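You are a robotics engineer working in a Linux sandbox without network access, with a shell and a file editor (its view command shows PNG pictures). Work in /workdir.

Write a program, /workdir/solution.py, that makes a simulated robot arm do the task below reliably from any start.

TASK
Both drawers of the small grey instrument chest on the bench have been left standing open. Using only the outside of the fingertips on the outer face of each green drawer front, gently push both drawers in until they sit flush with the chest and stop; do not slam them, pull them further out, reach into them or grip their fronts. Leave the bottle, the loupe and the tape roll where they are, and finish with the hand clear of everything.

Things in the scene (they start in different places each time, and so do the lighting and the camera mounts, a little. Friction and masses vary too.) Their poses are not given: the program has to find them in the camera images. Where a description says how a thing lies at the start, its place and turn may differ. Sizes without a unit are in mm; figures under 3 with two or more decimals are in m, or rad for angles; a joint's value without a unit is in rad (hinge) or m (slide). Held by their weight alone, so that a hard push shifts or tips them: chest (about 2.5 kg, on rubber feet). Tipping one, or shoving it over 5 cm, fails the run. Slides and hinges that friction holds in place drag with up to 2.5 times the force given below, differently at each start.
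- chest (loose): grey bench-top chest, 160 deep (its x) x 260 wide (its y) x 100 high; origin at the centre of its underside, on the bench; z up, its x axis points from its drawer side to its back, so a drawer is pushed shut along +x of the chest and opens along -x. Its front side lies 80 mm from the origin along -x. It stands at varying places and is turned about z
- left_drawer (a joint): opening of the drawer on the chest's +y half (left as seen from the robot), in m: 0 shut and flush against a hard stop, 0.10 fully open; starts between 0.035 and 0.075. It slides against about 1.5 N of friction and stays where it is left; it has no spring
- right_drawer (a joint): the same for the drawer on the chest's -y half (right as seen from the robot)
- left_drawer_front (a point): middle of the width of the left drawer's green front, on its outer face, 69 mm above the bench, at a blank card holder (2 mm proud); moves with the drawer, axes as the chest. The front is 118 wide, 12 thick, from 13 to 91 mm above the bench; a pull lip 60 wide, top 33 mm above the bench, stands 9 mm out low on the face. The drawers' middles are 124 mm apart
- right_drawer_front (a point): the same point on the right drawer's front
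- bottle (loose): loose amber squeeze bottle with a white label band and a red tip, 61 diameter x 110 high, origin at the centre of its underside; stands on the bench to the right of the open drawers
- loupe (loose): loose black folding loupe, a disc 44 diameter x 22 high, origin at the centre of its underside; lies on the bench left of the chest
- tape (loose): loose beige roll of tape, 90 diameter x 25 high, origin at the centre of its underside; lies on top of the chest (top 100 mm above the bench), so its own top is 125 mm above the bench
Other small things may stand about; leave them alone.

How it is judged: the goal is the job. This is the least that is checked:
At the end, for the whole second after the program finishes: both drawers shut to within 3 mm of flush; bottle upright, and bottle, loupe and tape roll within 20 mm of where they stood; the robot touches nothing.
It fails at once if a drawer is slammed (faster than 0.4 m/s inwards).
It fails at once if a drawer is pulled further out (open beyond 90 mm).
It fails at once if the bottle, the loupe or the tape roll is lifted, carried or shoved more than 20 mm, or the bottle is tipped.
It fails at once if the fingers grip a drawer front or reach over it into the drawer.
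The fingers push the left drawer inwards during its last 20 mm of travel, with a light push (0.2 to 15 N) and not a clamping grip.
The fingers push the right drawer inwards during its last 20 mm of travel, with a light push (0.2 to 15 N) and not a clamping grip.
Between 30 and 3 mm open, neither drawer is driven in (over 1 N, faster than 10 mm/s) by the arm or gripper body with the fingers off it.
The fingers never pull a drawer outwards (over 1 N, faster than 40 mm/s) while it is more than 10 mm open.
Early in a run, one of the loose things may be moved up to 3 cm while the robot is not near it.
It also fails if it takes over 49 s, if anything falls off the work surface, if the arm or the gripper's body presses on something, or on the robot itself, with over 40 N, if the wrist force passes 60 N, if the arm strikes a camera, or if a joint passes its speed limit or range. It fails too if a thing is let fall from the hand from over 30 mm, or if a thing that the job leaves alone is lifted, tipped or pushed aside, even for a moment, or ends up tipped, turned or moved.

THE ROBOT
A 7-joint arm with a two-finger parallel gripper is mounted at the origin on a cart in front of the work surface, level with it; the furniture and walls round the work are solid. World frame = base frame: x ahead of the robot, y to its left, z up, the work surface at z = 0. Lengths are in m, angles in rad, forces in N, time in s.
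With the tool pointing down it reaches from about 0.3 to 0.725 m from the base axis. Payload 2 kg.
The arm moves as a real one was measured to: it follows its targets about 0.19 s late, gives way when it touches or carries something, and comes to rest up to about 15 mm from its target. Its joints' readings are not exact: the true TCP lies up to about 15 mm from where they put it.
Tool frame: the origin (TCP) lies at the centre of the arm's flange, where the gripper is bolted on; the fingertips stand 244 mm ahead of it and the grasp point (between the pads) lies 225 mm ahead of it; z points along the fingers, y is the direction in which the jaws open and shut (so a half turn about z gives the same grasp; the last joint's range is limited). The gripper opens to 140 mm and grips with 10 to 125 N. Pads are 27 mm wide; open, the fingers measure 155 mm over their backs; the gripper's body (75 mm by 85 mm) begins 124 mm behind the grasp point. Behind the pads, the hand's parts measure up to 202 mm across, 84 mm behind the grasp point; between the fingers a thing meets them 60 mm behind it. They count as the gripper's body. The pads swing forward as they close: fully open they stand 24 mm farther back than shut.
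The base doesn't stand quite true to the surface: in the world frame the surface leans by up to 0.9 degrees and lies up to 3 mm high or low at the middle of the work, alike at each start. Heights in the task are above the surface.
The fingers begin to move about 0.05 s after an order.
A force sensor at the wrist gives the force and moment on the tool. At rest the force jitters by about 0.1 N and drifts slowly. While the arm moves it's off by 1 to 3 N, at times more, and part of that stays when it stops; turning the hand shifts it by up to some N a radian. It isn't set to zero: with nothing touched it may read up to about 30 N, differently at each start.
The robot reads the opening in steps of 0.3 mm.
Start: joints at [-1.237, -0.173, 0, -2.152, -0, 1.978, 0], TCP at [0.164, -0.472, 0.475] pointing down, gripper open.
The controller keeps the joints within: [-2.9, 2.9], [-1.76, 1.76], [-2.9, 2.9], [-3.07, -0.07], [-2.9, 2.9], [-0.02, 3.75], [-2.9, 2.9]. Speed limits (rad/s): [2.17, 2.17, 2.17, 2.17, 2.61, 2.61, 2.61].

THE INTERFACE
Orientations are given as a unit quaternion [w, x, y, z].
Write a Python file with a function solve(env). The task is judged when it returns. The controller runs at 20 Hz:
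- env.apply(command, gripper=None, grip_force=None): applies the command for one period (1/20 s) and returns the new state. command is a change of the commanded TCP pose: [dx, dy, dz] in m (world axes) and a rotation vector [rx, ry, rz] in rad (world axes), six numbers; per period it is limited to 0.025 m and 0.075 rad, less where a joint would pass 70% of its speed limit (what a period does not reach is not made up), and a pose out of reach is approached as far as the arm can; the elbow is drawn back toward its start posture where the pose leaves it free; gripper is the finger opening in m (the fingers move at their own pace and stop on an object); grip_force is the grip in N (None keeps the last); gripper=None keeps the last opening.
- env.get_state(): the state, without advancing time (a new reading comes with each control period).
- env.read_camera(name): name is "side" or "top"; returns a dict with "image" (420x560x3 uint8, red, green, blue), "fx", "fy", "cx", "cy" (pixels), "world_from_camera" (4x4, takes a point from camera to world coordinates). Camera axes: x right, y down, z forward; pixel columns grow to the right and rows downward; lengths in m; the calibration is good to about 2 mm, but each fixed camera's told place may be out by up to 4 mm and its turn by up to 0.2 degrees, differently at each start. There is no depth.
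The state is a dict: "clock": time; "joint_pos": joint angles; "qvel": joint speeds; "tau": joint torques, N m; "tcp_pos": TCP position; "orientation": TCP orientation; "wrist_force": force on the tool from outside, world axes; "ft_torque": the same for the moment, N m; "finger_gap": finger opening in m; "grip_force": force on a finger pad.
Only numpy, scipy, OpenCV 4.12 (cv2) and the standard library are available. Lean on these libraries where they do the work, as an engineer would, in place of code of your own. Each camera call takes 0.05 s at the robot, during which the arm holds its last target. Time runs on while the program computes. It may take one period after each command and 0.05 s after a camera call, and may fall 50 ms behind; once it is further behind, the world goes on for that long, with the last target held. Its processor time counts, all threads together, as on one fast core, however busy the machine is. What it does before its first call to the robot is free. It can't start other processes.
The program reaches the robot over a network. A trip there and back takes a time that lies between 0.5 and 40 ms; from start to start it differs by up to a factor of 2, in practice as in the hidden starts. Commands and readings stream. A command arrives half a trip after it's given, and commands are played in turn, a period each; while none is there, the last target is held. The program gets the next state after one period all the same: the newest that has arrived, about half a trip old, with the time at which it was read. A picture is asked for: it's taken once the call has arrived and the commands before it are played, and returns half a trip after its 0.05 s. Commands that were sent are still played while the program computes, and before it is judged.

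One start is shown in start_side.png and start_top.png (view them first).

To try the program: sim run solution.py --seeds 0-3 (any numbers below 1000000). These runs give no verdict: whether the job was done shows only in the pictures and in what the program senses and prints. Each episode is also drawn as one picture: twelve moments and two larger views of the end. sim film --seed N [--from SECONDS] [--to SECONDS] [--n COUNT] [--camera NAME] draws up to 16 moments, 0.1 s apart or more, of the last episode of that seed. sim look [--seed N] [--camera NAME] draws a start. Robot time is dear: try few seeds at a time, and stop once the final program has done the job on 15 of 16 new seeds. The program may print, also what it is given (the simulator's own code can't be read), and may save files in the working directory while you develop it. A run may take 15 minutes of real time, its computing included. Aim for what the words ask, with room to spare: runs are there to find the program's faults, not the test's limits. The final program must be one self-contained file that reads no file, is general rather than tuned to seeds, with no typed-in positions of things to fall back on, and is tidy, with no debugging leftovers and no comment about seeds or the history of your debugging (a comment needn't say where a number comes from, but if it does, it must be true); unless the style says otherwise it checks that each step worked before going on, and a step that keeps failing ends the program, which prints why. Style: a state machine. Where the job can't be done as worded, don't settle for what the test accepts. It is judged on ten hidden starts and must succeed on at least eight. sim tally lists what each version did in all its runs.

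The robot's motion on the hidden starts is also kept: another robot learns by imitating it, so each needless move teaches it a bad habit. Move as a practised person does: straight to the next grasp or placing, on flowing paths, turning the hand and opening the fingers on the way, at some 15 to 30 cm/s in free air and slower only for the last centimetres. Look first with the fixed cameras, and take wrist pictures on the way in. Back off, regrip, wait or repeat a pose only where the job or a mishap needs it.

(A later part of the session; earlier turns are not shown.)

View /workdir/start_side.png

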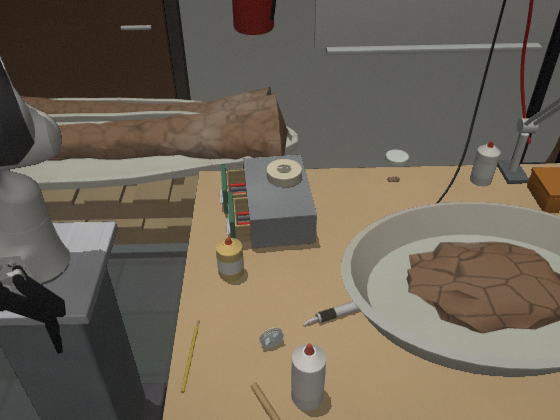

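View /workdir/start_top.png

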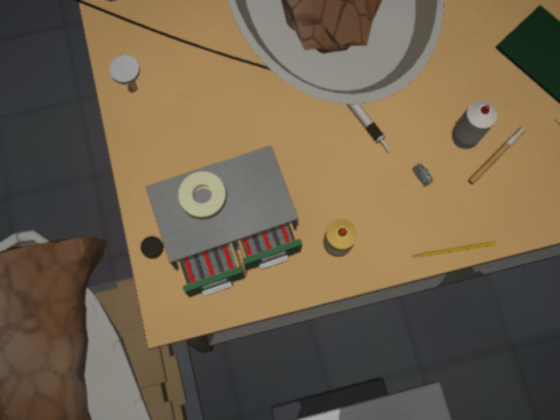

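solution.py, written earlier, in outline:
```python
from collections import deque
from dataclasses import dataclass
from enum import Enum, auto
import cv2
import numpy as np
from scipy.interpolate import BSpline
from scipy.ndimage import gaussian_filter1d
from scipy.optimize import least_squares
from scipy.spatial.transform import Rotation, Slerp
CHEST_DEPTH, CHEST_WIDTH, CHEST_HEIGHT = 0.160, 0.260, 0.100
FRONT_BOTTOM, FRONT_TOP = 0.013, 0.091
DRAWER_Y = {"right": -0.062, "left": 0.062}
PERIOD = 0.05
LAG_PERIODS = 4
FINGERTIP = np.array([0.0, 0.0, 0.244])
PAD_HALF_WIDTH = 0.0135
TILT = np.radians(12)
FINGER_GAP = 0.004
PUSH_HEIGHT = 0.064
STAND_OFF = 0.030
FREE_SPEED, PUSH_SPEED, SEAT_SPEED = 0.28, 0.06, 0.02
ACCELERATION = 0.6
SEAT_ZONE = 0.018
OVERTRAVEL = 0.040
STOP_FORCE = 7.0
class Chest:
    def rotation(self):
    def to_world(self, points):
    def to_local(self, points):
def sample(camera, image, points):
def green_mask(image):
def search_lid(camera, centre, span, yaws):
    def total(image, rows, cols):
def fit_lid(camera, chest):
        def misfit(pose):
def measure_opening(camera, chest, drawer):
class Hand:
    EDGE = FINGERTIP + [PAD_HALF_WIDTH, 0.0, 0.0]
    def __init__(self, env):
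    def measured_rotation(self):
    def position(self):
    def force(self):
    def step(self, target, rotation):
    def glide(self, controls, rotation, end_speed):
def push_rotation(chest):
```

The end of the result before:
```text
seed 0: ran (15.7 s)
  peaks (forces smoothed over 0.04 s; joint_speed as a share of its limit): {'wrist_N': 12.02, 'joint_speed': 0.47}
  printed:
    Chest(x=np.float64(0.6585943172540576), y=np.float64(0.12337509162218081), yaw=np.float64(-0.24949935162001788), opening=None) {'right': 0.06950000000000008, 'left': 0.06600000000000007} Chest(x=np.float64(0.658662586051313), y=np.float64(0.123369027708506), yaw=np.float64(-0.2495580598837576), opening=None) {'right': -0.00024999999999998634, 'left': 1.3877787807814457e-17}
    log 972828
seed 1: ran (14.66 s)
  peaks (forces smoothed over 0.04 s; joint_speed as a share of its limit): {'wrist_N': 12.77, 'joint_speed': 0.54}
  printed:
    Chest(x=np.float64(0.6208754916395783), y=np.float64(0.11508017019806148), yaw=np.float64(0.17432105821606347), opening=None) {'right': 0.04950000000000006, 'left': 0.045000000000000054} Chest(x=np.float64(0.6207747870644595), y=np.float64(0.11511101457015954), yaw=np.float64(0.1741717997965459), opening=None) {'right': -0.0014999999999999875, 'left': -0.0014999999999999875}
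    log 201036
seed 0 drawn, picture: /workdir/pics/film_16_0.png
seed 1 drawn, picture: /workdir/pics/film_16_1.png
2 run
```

```bash
cd /workdir; python3 -c "import matplotlib; print(matplotlib.__version__)"; cat > ana.py <<'E'
import pickle,sys,numpy as np,cv2
from solution import *
def load(k):
    d=pickle.load(open(f'data/r{k}.pkl','rb'))
    c=[n for n in d['notes'] if n[0]=='chest'][0][2][0]; ch=Chest(c['x'],c['y'],c['yaw'])
    s0=d['s0'];p=s0['tcp_pos'].copy();R=Rotation.from_quat(s0['orientation'],scalar_first=True)
    rows=[]
    for cmd,st in d['log']:
        p=p+cmd[:3];R=Rotation.from_rotvec(cmd[3:])*R
        Rm=Rotation.from_quat(st['orientation'],scalar_first=True)
        rows.append(np.r_[st['clock'],ch.to_local(p+R.apply(Hand.EDGE))*1e3,ch.to_local(st['tcp_pos']+Rm.apply(Hand.EDGE))*1e3,ch.rotation.inv().apply(st['wrist_force']-s0['wrist_force']),np.degrees(ch.rotation.inv().apply((Rm*R.inv()).as_rotvec())),st['finger_gap']*1e3])
    return d,np.array(rows)
if __name__=='__main__':
    d,r=load(sys.argv[1]);N={n[1]:n[0] for n in d['notes']}
    np.set_printoptions(suppress=True,linewidth=200,formatter={'float':lambda x:'%7.1f'%x})
    for i,x in enumerate(r):
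        if i in N: print(N[i])
        if i%int(sys.argv[2])==0: print(i,'%5.2f'%x[0],x[1:])
    ims=[c[2]['image'][:,:,::-1] for c in d['cams']]
    while len(ims)%3: ims.append(ims[0]*0)
    cv2.imwrite('m.png',np.vstack([np.hstack(ims[i:i+3]) for i in range(0,len(ims),3)]))
E
python3 ana.py 972828 2
```

View /workdir/m.png

View /workdir/pics/film_16_0.png

```text
approach
0  0.11 [ -323.9  -707.8   231.8  -324.5  -711.1   231.9    -0.1     0.2     0.1     0.0     0.0    -0.1   140.0]
2  0.21 [ -322.6  -701.4   231.6  -324.3  -711.0   231.9    -0.5    -0.1    -0.1     0.1     0.1    -0.6   119.8]
4  0.31 [ -320.8  -692.3   231.4  -323.0  -709.8   231.7    -0.5    -0.6     0.2     0.2     0.3    -1.3    94.8]
6  0.41 [ -317.4  -675.0   231.0  -321.0  -706.1   230.7    -0.9    -1.4     0.4     0.4     0.7    -2.3    69.8]
8  0.51 [ -312.8  -652.0   230.4  -318.4  -697.2   229.3    -1.1    -0.9    -0.5     0.7     1.3    -3.3    44.9]
10  0.61 [ -307.5  -625.0   229.7  -314.7  -681.6   228.1    -1.7    -1.2    -0.0     0.9     1.9    -4.0    19.6]
12  0.71 [ -302.2  -597.6   228.9  -308.9  -658.8   227.7    -2.2    -1.9     0.5     1.2     2.4    -4.7     4.1]
14  0.81 [ -296.9  -570.3   228.1  -302.3  -631.3   228.0    -1.9    -1.3    -0.6     1.4     2.8    -5.2     4.1]
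16  0.91 [ -291.6  -543.0   227.3  -296.1  -602.1   228.5    -0.4    -1.0    -1.5     1.5     3.1    -5.6     4.1]
18  1.01 [ -286.4  -515.6   226.4  -290.7  -573.0   228.7     0.2     1.0    -0.7     1.5     3.3    -6.0     4.1]
20  1.11 [ -281.1  -488.2   225.5  -286.1  -544.5   228.4    -0.7     0.8    -0.4     1.4     3.4    -6.4     4.1]
22  1.21 [ -276.0  -460.9   224.5  -281.8  -516.6   227.5    -0.1     1.9    -0.7     1.3     3.5    -6.7     4.1]
24  1.31 [ -270.8  -433.5   223.4  -277.4  -488.9   226.5    -3.8    -0.0    -1.1     1.2     3.6    -6.9     4.1]
26  1.41 [ -265.7  -406.1   222.2  -272.8  -461.2   225.3    -2.1     1.2    -1.2     1.1     3.6    -7.0     4.1]
28  1.51 [ -260.7  -378.7   221.0  -268.2  -433.6   224.2    -0.5     0.6    -1.0     1.0     3.6    -7.0     4.1]
30  1.61 [ -255.7  -351.4   219.5  -263.5  -406.1   223.0    -2.1     1.7     0.9     0.8     3.5    -6.9     4.1]
32  1.71 [ -250.8  -324.0   217.9  -258.8  -378.6   221.8    -1.0     0.3    -0.7     0.6     3.4    -6.5     4.1]
34  1.81 [ -246.0  -296.6   216.1  -254.1  -351.3   220.4    -2.7     0.1    -1.5     0.4     3.2    -5.8     4.1]
36  1.91 [ -241.2  -269.2   214.0  -249.5  -324.2   218.9    -1.2    -1.3    -0.1     0.3     2.9    -5.1     4.1]
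38  2.07 [ -236.6  -241.8   211.4  -243.2  -284.0   216.2    -1.7    -0.5    -1.3    -0.2     2.3    -3.2     4.1]
40  2.17 [ -232.2  -214.5   208.2  -240.4  -264.7   214.7    -3.0    -1.6    -1.3    -0.2     2.1    -3.4     4.1]
42  2.27 [ -227.9  -187.3   204.0  -236.5  -243.5   213.7    -2.9    -1.2     0.6    -0.3     1.6    -3.3     4.1]
44  2.37 [ -224.0  -160.3   198.2  -232.3  -219.1   211.8    -3.3    -1.6    -0.9    -0.6     1.0    -2.8     4.1]
46  2.52 [ -220.5  -134.1   189.6  -228.2  -180.5   203.7    -4.0    -0.9    -0.8    -1.0     0.2    -1.3     4.1]
48  2.62 [ -217.9  -112.3   177.4  -226.5  -162.3   198.0    -2.3    -2.2    -0.6    -1.1    -0.0    -0.9     4.1]
50  2.73 [ -215.8   -94.7   160.7  -222.7  -143.3   191.1    -2.0    -0.4    -2.0    -1.3    -0.6    -0.2     4.1]
52  2.83 [ -213.3   -80.2   138.3  -219.2  -123.2   180.4    -3.1    -0.5     0.5    -1.2    -1.0     0.3     4.1]
54  2.98 [ -209.6   -70.0   112.8  -216.0   -95.0   154.8    -2.6    -1.6    -0.8    -0.7    -1.0     0.5     4.1]
56  3.08 [ -204.2   -64.7    90.3  -213.8   -83.7   138.6    -2.1     0.4     0.6    -0.4    -0.8     0.5     4.1]
58  3.18 [ -196.7   -62.6    74.4  -209.0   -74.9   120.6    -2.7    -1.6    -0.9    -0.4    -1.0     0.5     4.1]
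60  3.28 [ -187.9   -62.0    66.0  -204.3   -70.2   100.8    -2.0    -0.9    -1.1    -0.6    -1.0     0.6     4.1]
62  3.38 [ -179.5   -62.0    64.0  -199.6   -70.0    82.5    -3.1    -1.5    -2.6    -0.8    -0.8     0.5     4.1]
push
64  3.48 [ -173.5   -62.0    64.0  -194.0   -70.7    70.2    -3.1    -0.8    -2.2    -0.8    -0.2     0.5     4.1]
66  3.58 [ -167.5   -62.0    64.0  -187.2   -69.6    64.7    -2.5    -1.8    -1.5    -0.7     0.2     0.4     4.1]
68  3.68 [ -161.5   -62.0    64.0  -179.7   -67.7    64.0    -2.5    -1.4    -0.7    -0.5     0.4     0.4     4.1]
70  3.78 [ -155.5   -62.0    64.0  -171.8   -66.6    65.1    -2.3    -1.8    -0.1    -0.4     0.2     0.4     4.1]
72  3.88 [ -149.5   -62.0    64.0  -164.3   -66.9    66.1    -1.9    -1.4    -0.8    -0.4     0.0     0.4     4.1]
74  3.98 [ -143.5   -62.0    64.0  -157.4   -67.6    66.7    -3.2    -1.5    -0.1    -0.4    -0.1     0.4     4.1]
76  4.08 [ -137.5   -62.0    64.0  -151.1   -67.9    66.9    -2.2    -2.2    -0.6    -0.3    -0.2     0.3     4.1]
78  4.18 [ -131.5   -62.0    64.0  -145.2   -67.6    66.8    -3.7    -2.9     0.9    -0.2    -0.2     0.4     4.1]
80  4.28 [ -125.5   -62.0    64.0  -140.2   -67.4    66.4    -4.6    -2.3     0.8    -0.2    -0.2     0.4     4.1]
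82  4.38 [ -119.5   -62.0    64.0  -134.8   -67.3    66.5    -5.9    -2.3     0.3    -0.1    -0.3     0.4     4.1]
84  4.48 [ -113.5   -62.0    64.0  -129.0   -67.3    66.5    -4.9    -2.2     0.5    -0.0    -0.4     0.4     4.1]
86  4.58 [ -107.5   -62.0    64.0  -123.0   -67.3    66.6    -4.4    -2.9     0.5     0.1    -0.5     0.4     4.1]
88  4.68 [ -101.5   -62.0    64.0  -116.9   -67.3    66.6    -5.0    -4.1     1.3     0.2    -0.5     0.4     4.1]
90  4.78 [  -96.5   -62.0    64.0  -111.0   -67.4    66.7    -4.9    -3.4     0.5     0.2    -0.5     0.4     4.1]
92  4.88 [  -92.4   -62.0    64.0  -105.4   -67.3    66.7    -4.1    -3.3     1.0     0.3    -0.5     0.4     4.1]
94  4.98 [  -89.1   -62.0    64.0  -100.4   -67.1    66.4    -3.9    -2.8     0.7     0.3    -0.4     0.3     4.1]
96  5.08 [  -86.4   -62.0    64.0   -96.3   -66.6    66.0    -4.3    -2.9     0.0     0.4    -0.4     0.3     4.1]
98  5.18 [  -84.3   -62.0    64.0   -93.0   -66.1    65.6    -4.4    -3.7     0.2     0.5    -0.3     0.2     4.1]
100  5.28 [  -82.3   -62.0    64.0   -90.3   -65.7    65.2    -4.0    -3.1     0.3     0.5    -0.3     0.2     4.1]
102  5.38 [  -80.3   -62.0    64.0   -88.2   -65.4    65.0    -4.5    -2.4     0.5     0.5    -0.3     0.1     4.1]
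104  5.48 [  -78.3   -62.0    64.0   -86.3   -65.2    64.9    -4.4    -3.1     0.4     0.6    -0.2     0.0     4.1]
106  5.58 [  -76.3   -62.0    64.0   -84.4   -65.2    64.9    -4.6    -2.9     0.5     0.6    -0.2    -0.0     4.1]
108  5.68 [  -74.3   -62.0    64.0   -82.6   -65.3    64.9    -4.1    -2.6     0.9     0.6    -0.2    -0.1     4.1]
110  5.78 [  -72.3   -62.0    64.0   -80.7   -65.3    65.0    -4.1    -3.4     0.6     0.6    -0.2    -0.2     4.1]
112  5.88 [  -70.3   -62.0    64.0   -78.8   -65.3    65.0    -4.1    -3.1     0.8     0.6    -0.2    -0.3     4.1]
114  5.98 [  -68.3   -62.0    64.0   -76.8   -65.3    65.0    -4.2    -2.7     0.8     0.6    -0.2    -0.4     4.1]
116  6.08 [  -66.3   -62.0    64.0   -74.8   -65.3    65.0    -4.5    -2.2     0.0     0.6    -0.2    -0.5     4.1]
118  6.18 [  -64.3   -62.0    64.0   -74.1   -65.3    65.0    -6.4    -3.0     2.0     0.5    -0.1    -0.5     4.1]
120  6.28 [  -62.3   -62.0    64.0   -74.0   -65.4    65.0    -8.1    -2.9     2.7     0.4     0.0    -0.5     4.1]
122  6.38 [  -60.3   -62.0    64.0   -74.0   -65.5    65.0    -8.0    -2.5     2.3     0.2     0.1    -0.5     4.1]
124  6.48 [  -58.3   -62.0    64.0   -73.9   -65.5    65.0    -9.2    -2.5     3.0     0.1     0.2    -0.5     4.1]
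126  6.58 [  -56.3   -62.0    64.0   -73.8   -65.5    65.0   -10.1    -2.5     3.8    -0.0     0.4    -0.5     4.1]
128  6.68 [  -54.3   -62.0    64.0   -73.7   -65.6    65.0   -10.7    -2.2     4.4    -0.2     0.5    -0.5     4.1]
stop
130  6.78 [  -53.3   -62.0    64.0   -73.6   -65.6    65.0   -12.3    -2.1     4.7    -0.3     0.6    -0.5     4.1]
132  6.88 [  -53.3   -62.0    64.0   -73.5   -65.6    65.0   -12.6    -2.0     5.1    -0.4     0.7    -0.5     4.1]
134  6.98 [  -53.3   -62.0    64.0   -73.5   -65.6    65.0   -12.9    -2.0     5.3    -0.5     0.8    -0.5     4.1]
approach
136  7.21 [  -54.8   -62.0    64.0   -73.5   -65.6    65.0   -13.1    -2.2     5.4    -0.6     0.8    -0.4     4.1]
138  7.31 [  -59.7   -62.0    64.0   -73.5   -65.6    65.0   -12.7    -2.2     5.5    -0.6     0.8    -0.4     4.1]
140  7.41 [  -71.1   -62.0    64.0   -73.6   -65.5    65.0   -12.4    -3.1     6.0    -0.6     0.7    -0.4     4.1]
142  7.51 [  -88.1   -62.0    64.0   -74.1   -65.5    64.6    -6.1    -2.1     2.4    -0.7     0.8    -0.4     4.1]
144  7.61 [ -110.8   -61.7    64.0   -75.7   -64.3    63.2    -1.3    -1.3    -0.7    -0.6     0.7    -0.2     4.1]
146  7.71 [ -137.5   -60.9    64.0   -84.5   -62.2    59.5    -1.5    -0.6    -1.0    -0.6     0.8     0.3     4.1]
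148  7.81 [ -159.9   -58.5    64.0  -102.5   -60.0    55.5    -0.8    -0.5    -1.7    -0.7     1.1     0.6     4.1]
150  7.91 [ -176.0   -53.6    64.0  -126.1   -57.4    53.5    -3.4     0.5     0.4    -0.8     1.3     0.8     4.1]
152  8.01 [ -185.6   -45.7    64.0  -149.6   -54.0    54.0    -3.8    -2.6    -1.4    -1.0     1.3     1.0     4.1]
154  8.11 [ -191.9   -32.3    64.0  -168.2   -49.6    56.2    -3.8    -2.0     0.1    -1.1     1.1     1.1     4.1]
156  8.21 [ -196.0   -12.2    64.0  -180.4   -42.4    59.0    -5.2    -1.9     0.2    -1.0     0.8     1.0     4.1]
158  8.31 [ -197.5    13.2    64.0  -188.0   -29.8    61.4    -2.9    -3.1    -0.5    -0.6     0.4     0.9     4.1]
160  8.41 [ -195.6    35.4    64.0  -194.6   -11.6    63.6    -3.1    -2.9    -0.3    -0.1     0.1     0.7     4.1]
162  8.51 [ -190.6    51.2    64.0  -198.0    11.4    67.1    -4.4     0.6    -0.7     0.6    -0.5     0.8     4.1]
164  8.61 [ -183.6    59.7    64.0  -198.3    33.1    69.6    -3.2    -2.2    -2.0     0.9    -0.7     0.9     4.1]
166  8.71 [ -176.0    62.0    64.0  -194.5    49.5    70.7    -2.8    -1.7     0.8     1.1    -0.7     0.9     4.1]
push
168  8.81 [ -170.0    62.0    64.0  -187.9    59.5    70.1    -2.6    -0.1    -1.2     1.2    -0.5     0.9     4.1]
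170  8.91 [ -164.0    62.0    64.0  -179.6    63.1    68.4    -2.5    -1.7    -0.4     1.3    -0.4     0.6     4.1]
172  9.01 [ -158.0    62.0    64.0  -171.5    62.8    66.5    -2.3    -1.6     0.1     1.3    -0.3     0.1     4.1]
174  9.11 [ -152.0    62.0    64.0  -164.5    61.9    65.3    -3.0    -2.0    -0.9     1.3    -0.3    -0.3     4.1]
176  9.21 [ -146.0    62.0    64.0  -158.5    61.7    64.9    -2.9    -2.6    -1.3     1.3    -0.2    -0.6     4.1]
178  9.31 [ -140.0    62.0    64.0  -152.8    61.8    65.1    -2.5    -2.1    -1.0     1.3    -0.3    -0.7     4.1]
180  9.41 [ -134.0    62.0    64.0  -146.9    61.9    65.6    -3.1    -1.6     0.2     1.3    -0.3    -0.7     4.1]
182  9.51 [ -128.0    62.0    64.0  -141.5    61.7    65.7    -5.6    -1.0     0.9     1.2    -0.4    -0.7     4.1]
184  9.61 [ -122.0    62.0    64.0  -138.5    61.7    65.8    -5.3    -1.6     1.7     1.0    -0.3    -0.6     4.1]
186  9.71 [ -116.0    62.0    64.0  -134.9    61.7    65.9    -6.7    -1.8     0.6     0.8    -0.2    -0.5     4.1]
188  9.81 [ -110.0    62.0    64.0  -130.0    61.6    65.9    -6.5    -1.6     0.9     0.7    -0.3    -0.4     4.1]
190  9.91 [ -104.0    62.0    64.0  -124.0    61.6    66.0    -6.9    -0.7     0.5     0.7    -0.3    -0.3     4.1]
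192 10.01 [  -98.5    62.0    64.0  -117.6    61.5    66.1    -7.2    -0.5    -0.3     0.6    -0.4    -0.3     4.1]
194 10.11 [  -94.0    62.0    64.0  -111.2    61.5    66.2    -5.9    -0.8     0.9     0.6    -0.5    -0.2     4.1]
196 10.21 [  -90.4    62.0    64.0  -105.2    61.4    66.2    -6.9    -0.7     0.6     0.5    -0.6    -0.2     4.1]
198 10.31 [  -87.5    62.0    64.0  -100.2    61.4    66.3    -5.8    -1.6     1.0     0.5    -0.6    -0.1     4.1]
200 10.41 [  -85.1    62.0    64.0   -96.1    61.3    66.4    -6.7    -0.8     1.4     0.4    -0.7    -0.1     4.1]
202 10.51 [  -83.1    62.0    64.0   -92.9    61.3    66.4    -5.9    -1.2     1.4     0.4    -0.7    -0.1     4.1]
204 10.61 [  -81.1    62.0    64.0   -90.4    61.3    66.4    -5.8    -1.6     1.2     0.4    -0.7    -0.1     4.1]
206 10.71 [  -79.1    62.0    64.0   -88.3    61.3    66.5    -5.7    -1.5     1.7     0.4    -0.6    -0.1     4.1]
208 10.81 [  -77.1    62.0    64.0   -86.5    61.3    66.5    -6.3    -1.8     1.6     0.4    -0.6    -0.1     4.1]
210 10.91 [  -75.1    62.0    64.0   -84.6    61.2    66.5    -5.5    -1.3     1.3     0.4    -0.6    -0.1     4.1]
212 11.01 [  -73.1    62.0    64.0   -82.7    61.2    66.5    -5.9    -1.2     1.0     0.4    -0.6    -0.1     4.1]
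214 11.11 [  -71.1    62.0    64.0   -80.8    61.2    66.6    -6.2    -1.8     0.7     0.4    -0.6    -0.1     4.1]
216 11.21 [  -69.1    62.0    64.0   -78.8    61.2    66.6    -6.6    -0.9     0.6     0.4    -0.6    -0.1     4.1]
218 11.31 [  -67.1    62.0    64.0   -76.8    61.1    66.6    -6.4    -1.8     1.0     0.4    -0.6    -0.1     4.1]
220 11.41 [  -65.1    62.0    64.0   -74.9    61.1    66.7    -5.9    -1.8     0.6     0.4    -0.6    -0.1     4.1]
222 11.51 [  -63.1    62.0    64.0   -74.5    61.1    66.7    -7.5    -1.3     0.8     0.3    -0.4    -0.2     4.1]
224 11.61 [  -61.1    62.0    64.0   -74.4    61.1    66.6    -8.7    -1.7     2.4     0.2    -0.3    -0.2     4.1]
226 11.71 [  -59.1    62.0    64.0   -74.3    61.0    66.6    -9.4    -1.6     3.0     0.2    -0.1    -0.2     4.1]
228 11.81 [  -57.1    62.0    64.0   -74.2    61.0    66.6   -10.0    -1.7     3.2     0.1     0.0    -0.2     4.1]
230 11.91 [  -55.1    62.0    64.0   -74.1    61.0    66.6   -10.5    -1.7     3.7     0.0     0.2    -0.2     4.1]
232 12.01 [  -53.1    62.0    64.0   -74.0    60.9    66.6   -11.2    -2.0     3.5    -0.0     0.4    -0.2     4.1]
stop
234 12.11 [  -53.1    62.0    64.0   -74.0    60.9    66.6   -11.8    -1.8     4.2    -0.1     0.5    -0.2     4.1]
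236 12.21 [  -53.1    62.0    64.0   -73.9    60.9    66.6   -12.2    -2.0     4.5    -0.1     0.6    -0.2     4.1]
238 12.31 [  -53.1    62.0    64.0   -73.9    60.9    66.6   -12.3    -1.9     4.4    -0.1     0.7    -0.2     4.1]
withdraw
240 12.53 [  -56.0    62.0    64.0   -73.9    60.9    66.6   -12.1    -1.6     4.4    -0.1     0.7    -0.2     4.1]
242 12.63 [  -64.5    61.6    64.4   -74.0    60.9    66.6   -11.6    -2.1     4.4    -0.2     0.7    -0.2     4.1]
244 12.73 [  -78.6    60.1    66.0   -74.2    61.0    66.5    -9.4    -3.1     4.0    -0.2     0.7    -0.2     4.1]
246 12.83 [  -97.8    56.4    69.8   -75.0    60.9    65.9    -2.4    -1.2    -0.0    -0.3     0.7    -0.1     4.1]
248 12.93 [ -121.4    49.7    76.8   -79.4    60.5    64.0    -0.8    -1.6    -1.0    -0.4     0.8     0.1     4.1]
250 13.03 [ -145.5    40.7    86.0   -92.2    59.0    63.1    -0.8    -1.6    -0.9    -0.5     1.1     0.3     4.1]
252 13.13 [ -168.5    30.5    96.6  -111.9    55.5    66.5    -2.0    -1.5    -0.8    -0.6     1.4     0.3     4.1]
254 13.23 [ -190.6    19.4   108.1  -133.5    50.3    75.4    -2.5    -0.7    -2.0    -0.5     1.3     0.4     4.1]
256 13.33 [ -211.9     7.5   120.4  -154.2    43.5    87.9    -2.2    -0.9    -0.8    -0.1     0.9     0.6     4.1]
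258 13.43 [ -232.5    -4.9   133.2  -174.9    32.8   101.3    -3.8    -0.7     0.7    -0.1     0.5     0.8     4.1]
260 13.53 [ -252.6   -17.8   146.5  -195.4    18.8   115.0    -3.9     0.6    -2.2    -0.4     0.3     0.9     4.1]
262 13.63 [ -272.0   -30.9   160.1  -215.8     4.2   129.0    -3.8    -1.6    -2.0    -0.8     0.2     0.8     4.1]
264 13.73 [ -288.0   -42.2   171.8  -236.3   -10.4   143.2    -3.8    -1.3    -0.4    -1.1     0.3     0.6     4.1]
266 13.83 [ -299.8   -50.8   180.6  -255.8   -24.2   157.5    -4.1    -3.4    -0.4    -1.3     0.4     0.3     4.1]
268 13.93 [ -307.6   -56.5   186.6  -272.5   -36.4   170.7    -4.3    -3.0    -0.1    -1.3     0.2     0.0     4.1]
270 14.03 [ -311.1   -59.1   189.3  -285.5   -46.1   181.1    -4.3    -1.6     0.4    -1.1    -0.0    -0.2     4.1]
272 14.13 [ -312.0   -59.8   190.0  -294.2   -52.9   188.0    -3.6    -1.7    -0.3    -0.7    -0.3    -0.3     4.1]
274 14.23 [ -312.0   -59.8   190.0  -298.9   -56.6   191.3    -3.6    -1.9    -0.4    -0.4    -0.7    -0.4     4.1]
Traceback (most recent call last):
  File "<string>", line 1, in <module>
    import matplotlib; print(matplotlib.__version__)
    ^^^^^^^^^^^^^^^^^
ModuleNotFoundError: No module named 'matplotlib'
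```

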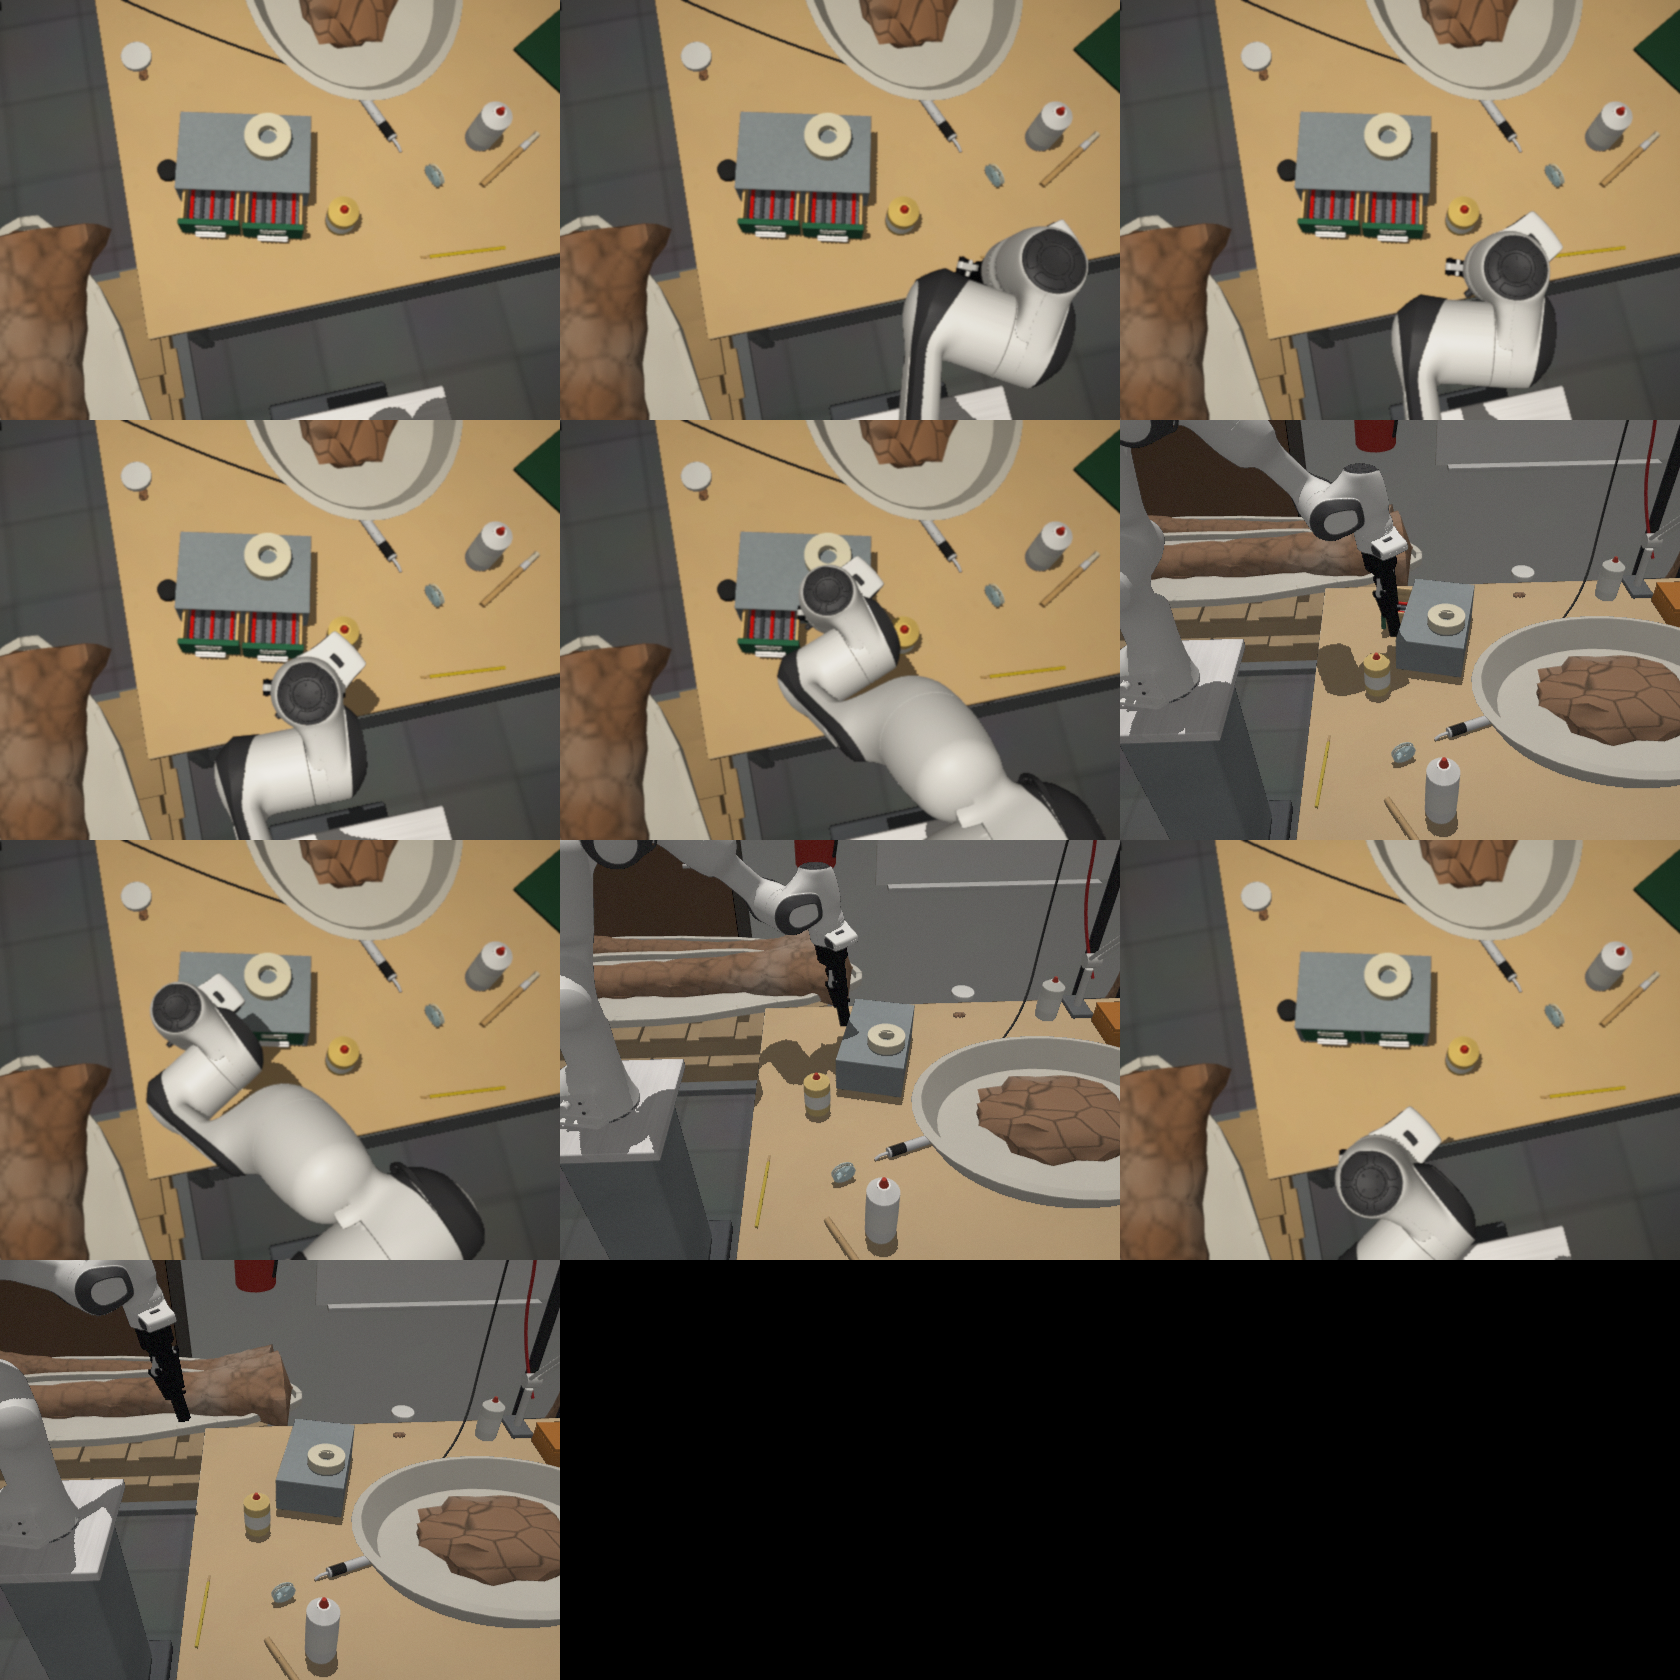

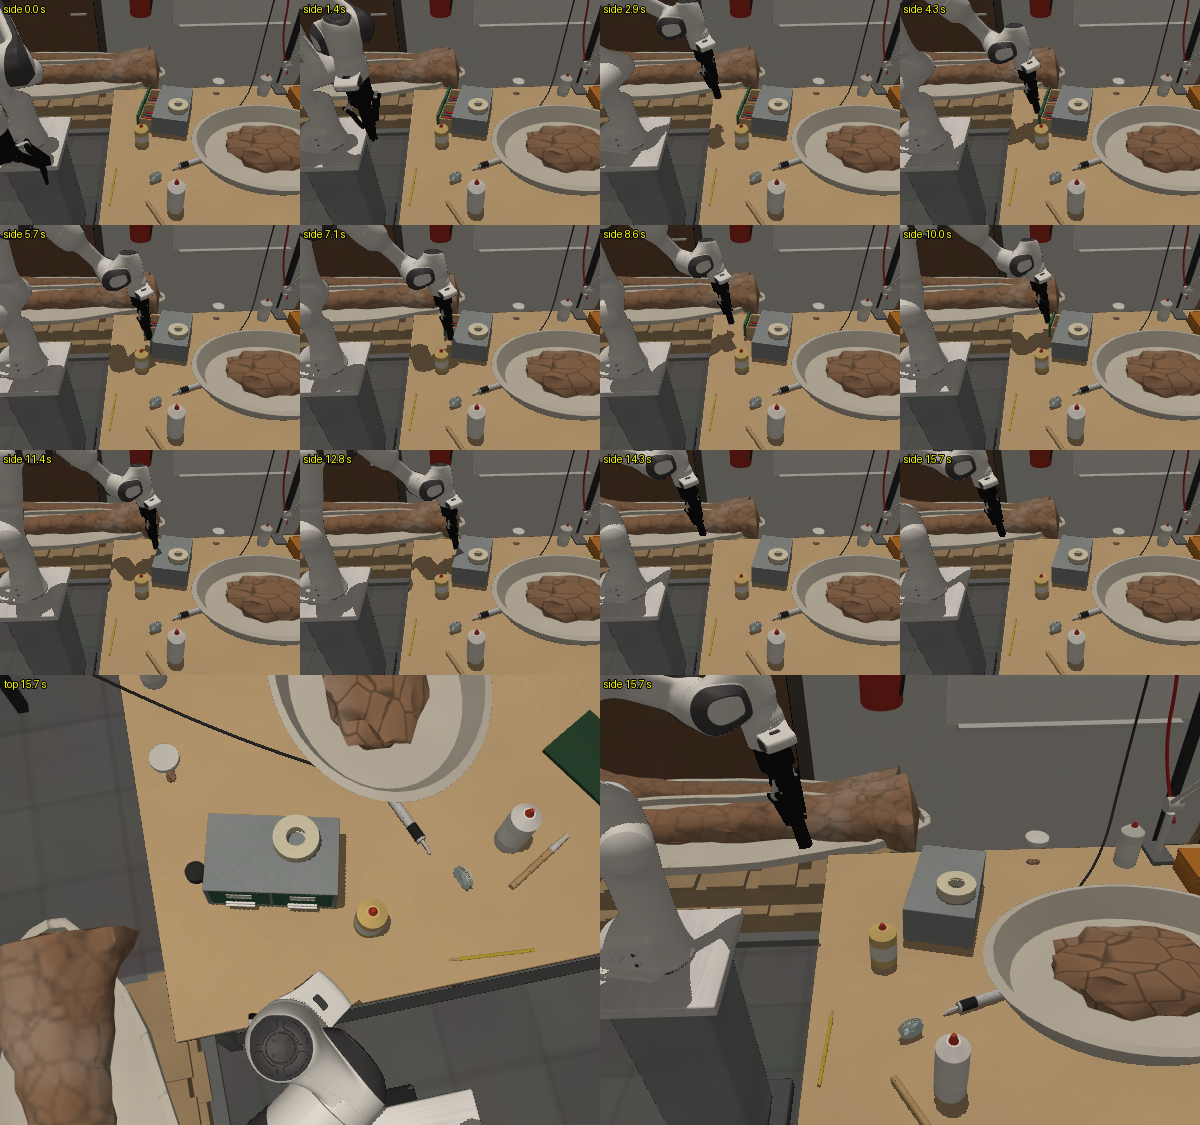

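```bash
cd /workdir; python3 ana.py 201036 3 | sed -n '17,85p'; python3 -c "
from ana import *
o=[]
for k in ('972828','201036'):
    d,r=load(k)
    o.append(np.hstack([cv2.resize(c[2]['image'][110:260,210:350,::-1],None,fx=5,fy=5,interpolation=cv2.INTER_CUBIC) for c in d['cams'] if c[0]=='side'][:2]))
cv2.imwrite('z.png',(255*(np.vstack(o)/255)**.6).astype('u1'))"
```

View /workdir/z.png

```text
45  2.48 [ -196.7  -101.9   168.5  -200.5  -129.6   188.7     2.8     4.2    -0.5    -0.1     1.1    -1.1     4.1]
48  2.63 [ -193.1   -79.4   136.8  -197.4  -107.5   174.7     1.1     3.0     1.9    -0.4     0.9     0.4     4.1]
51  2.78 [ -186.9   -66.6    99.9  -193.3   -90.3   152.1     0.8     3.5     3.6    -0.7     0.2     0.8     4.1]
54  3.00 [ -176.5   -62.6    74.1  -189.2   -70.8   104.6    -0.9     3.5    -1.4    -1.0     0.1     1.0     4.1]
57  3.15 [ -163.2   -62.0    64.4  -184.0   -66.9    83.6     1.2     3.1     0.7    -0.6     0.1     0.7     4.1]
push
60  3.30 [ -153.5   -62.0    64.0  -176.1   -65.9    69.7     0.2     2.9    -0.9    -0.3     0.2     0.5     4.1]
63  3.45 [ -144.5   -62.0    64.0  -165.1   -64.0    65.1     0.7     3.1     0.7    -0.1     0.4     0.5     4.1]
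66  3.60 [ -135.5   -62.0    64.0  -153.9   -62.8    65.6     1.1     2.7    -0.9    -0.0     0.3     0.5     4.1]
69  3.75 [ -126.5   -62.0    64.0  -144.1   -62.7    66.6     2.1     2.9     0.0    -0.0     0.2     0.5     4.1]
72  3.90 [ -117.5   -62.0    64.0  -135.1   -62.8    66.9    -0.0     3.1     0.3    -0.0     0.1     0.5     4.1]
75  4.05 [ -108.5   -62.0    64.0  -125.9   -62.7    67.0     0.9     3.6     0.4    -0.0     0.0     0.5     4.1]
78  4.20 [  -99.7   -62.0    64.0  -117.9   -62.9    66.7    -2.3     2.6     2.9    -0.0    -0.0     0.4     4.1]
81  4.35 [  -93.0   -62.0    64.0  -110.2   -62.8    66.9    -2.2     3.0     2.9    -0.1    -0.1     0.4     4.1]
84  4.50 [  -88.2   -62.0    64.0  -102.6   -62.8    67.0    -1.8     3.1     3.2    -0.1    -0.3     0.4     4.1]
87  4.65 [  -84.6   -62.0    64.0   -96.0   -62.8    67.1    -1.5     2.1     3.2    -0.0    -0.4     0.4     4.1]
90  4.80 [  -81.6   -62.0    64.0   -91.0   -62.8    67.1    -1.7     3.1     3.3    -0.0    -0.5     0.4     4.1]
93  4.95 [  -78.6   -62.0    64.0   -87.2   -62.8    67.2    -2.3     2.2     2.8     0.0    -0.6     0.4     4.1]
96  5.10 [  -75.6   -62.0    64.0   -84.0   -62.8    67.3    -1.9     3.2     2.7     0.0    -0.7     0.4     4.1]
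99  5.25 [  -72.6   -62.0    64.0   -80.7   -62.8    67.3    -2.0     3.3     2.3     0.0    -0.8     0.4     4.1]
102  5.40 [  -69.6   -62.0    64.0   -77.7   -62.8    67.4    -2.2     2.4     2.7     0.0    -0.8     0.4     4.1]
105  5.55 [  -66.6   -62.0    64.0   -74.7   -62.8    67.4    -1.6     2.5     3.1     0.1    -0.8     0.4     4.1]
108  5.70 [  -63.6   -62.0    64.0   -71.8   -62.9    67.5    -2.4     2.5     2.5     0.1    -0.8     0.4     4.1]
111  5.85 [  -60.6   -62.0    64.0   -70.3   -62.9    67.3    -4.1     2.6     4.4     0.1    -0.6     0.4     4.1]
114  6.00 [  -57.6   -62.0    64.0   -70.3   -63.0    67.3    -5.8     2.3     5.0     0.1    -0.3     0.4     4.1]
117  6.15 [  -54.6   -62.0    64.0   -70.2   -63.0    67.3    -6.5     2.7     5.6     0.1    -0.0     0.4     4.1]
stop
120  6.30 [  -54.6   -62.0    64.0   -70.1   -63.1    67.3    -7.5     2.7     6.1     0.1     0.3     0.4     4.1]
123  6.45 [  -54.6   -62.0    64.0   -70.1   -63.1    67.3    -7.7     2.7     6.2     0.2     0.4     0.4     4.1]
approach
126  6.72 [  -61.2   -62.0    64.0   -70.1   -63.1    67.3    -7.7     2.8     6.4     0.1     0.4     0.4     4.1]
129  6.87 [  -80.8   -62.0    64.0   -70.3   -63.1    67.1    -4.9     3.3     5.9     0.1     0.4     0.4     4.1]
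132  7.02 [ -113.4   -61.4    64.0   -74.9   -63.2    63.6     2.1     2.5     0.7     0.1     0.7     0.4     4.1]
135  7.17 [ -145.9   -57.5    64.0   -94.5   -64.2    56.2     1.4     4.3    -0.5     0.0     1.2     0.0     4.1]
138  7.32 [ -163.7   -47.1    64.0  -125.7   -62.2    52.9    -0.5     1.0    -0.0    -0.0     1.7    -0.2     4.1]
141  7.47 [ -172.8   -24.6    64.0  -151.3   -54.0    54.8     0.7     1.2     1.7    -0.2     1.7     0.2     4.1]
144  7.62 [ -176.5    12.1    64.0  -165.8   -36.3    57.8    -0.8     1.2    -0.6    -0.3     1.5     0.7     4.1]
147  7.77 [ -172.6    43.7    64.0  -171.9    -2.7    59.7     0.2     0.8     2.0    -0.3     1.3     0.9     4.1]
150  7.92 [ -162.7    59.7    64.0  -172.8    35.3    60.9    -0.8     3.5     1.1    -0.1     1.0     1.0     4.1]
push
153  8.07 [ -152.0    62.0    64.0  -170.6    57.0    63.6    -0.8     6.1     0.2     0.0     0.6     0.8     4.1]
156  8.22 [ -143.0    62.0    64.0  -161.4    61.5    67.2     1.1     3.7    -0.5    -0.0     0.1     0.6     4.1]
159  8.37 [ -134.0    62.0    64.0  -151.6    62.0    67.9     0.1     2.9     1.1     0.0    -0.0     0.6     4.1]
162  8.52 [ -125.0    62.0    64.0  -142.0    61.0    67.4     0.1     3.1     0.5     0.0    -0.1     0.5     4.1]
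165  8.67 [ -116.0    62.0    64.0  -132.3    59.8    67.0     0.2     3.1    -0.1     0.1    -0.1     0.4     4.1]
168  8.82 [ -107.0    62.0    64.0  -122.6    59.4    66.9     0.7     2.0     0.5     0.1    -0.3     0.4     4.1]
171  8.97 [  -98.5    62.0    64.0  -114.0    59.6    66.6    -2.7     2.1     2.8     0.2    -0.4     0.4     4.1]
174  9.12 [  -92.1    62.0    64.0  -106.7    59.6    66.8    -2.7     1.9     3.1     0.2    -0.5     0.4     4.1]
177  9.27 [  -87.5    62.0    64.0   -99.9    59.6    66.9    -2.1     2.6     2.5     0.2    -0.6     0.4     4.1]
180  9.42 [  -84.1    62.0    64.0   -94.2    59.5    67.0    -2.4     2.5     2.5     0.3    -0.6     0.4     4.1]
183  9.57 [  -81.1    62.0    64.0   -89.9    59.5    67.0    -1.9     2.2     3.5     0.3    -0.6     0.4     4.1]
186  9.72 [  -78.1    62.0    64.0   -86.6    59.5    67.1    -1.9     1.9     3.3     0.3    -0.6     0.4     4.1]
189  9.87 [  -75.1    62.0    64.0   -83.7    59.4    67.1    -2.2     1.6     3.1     0.3    -0.6     0.4     4.1]
192 10.02 [  -72.1    62.0    64.0   -80.9    59.4    67.1    -2.3     2.1     2.5     0.3    -0.6     0.4     4.1]
195 10.17 [  -69.1    62.0    64.0   -78.0    59.4    67.2    -2.1     1.8     3.8     0.4    -0.6     0.4     4.1]
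198 10.32 [  -66.1    62.0    64.0   -75.0    59.3    67.2    -1.6     1.1     2.9     0.4    -0.6     0.4     4.1]
201 10.47 [  -63.1    62.0    64.0   -72.1    59.3    67.3    -1.9     1.5     3.1     0.4    -0.6     0.3     4.1]
204 10.62 [  -60.1    62.0    64.0   -69.8    59.2    67.1    -3.4     2.2     4.4     0.4    -0.5     0.3     4.1]
207 10.77 [  -57.1    62.0    64.0   -69.7    59.2    67.1    -4.9     1.6     4.8     0.3    -0.1     0.3     4.1]
210 10.92 [  -54.1    62.0    64.0   -69.6    59.1    67.2    -5.6     1.8     5.4     0.3     0.1     0.3     4.1]
213 11.07 [  -51.1    62.0    64.0   -69.4    59.1    67.2    -7.1     1.9     6.3     0.2     0.4     0.3     4.1]
216 11.22 [  -48.1    62.0    64.0   -69.3    59.0    67.2    -8.1     1.9     7.2     0.2     0.7     0.3     4.1]
stop
219 11.37 [  -48.1    62.0    64.0   -69.3    59.0    67.1    -9.0     1.7     7.6     0.1     1.0     0.3     4.1]
222 11.52 [  -48.1    62.0    64.0   -69.2    58.9    67.1    -9.1     1.5     7.8     0.1     1.1     0.3     4.1]
withdraw
225 11.79 [  -54.8    62.0    64.1   -69.3    58.9    67.1    -9.1     1.5     7.6     0.0     1.1     0.3     4.1]
228 11.94 [  -74.6    61.7    66.1   -69.5    59.0    66.9    -7.1     1.0     8.3     0.0     1.1     0.3     4.1]
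231 12.09 [ -106.9    60.7    74.1   -71.4    59.8    65.2     3.0     2.5    -0.1     0.1     1.1     0.4     4.1]
```

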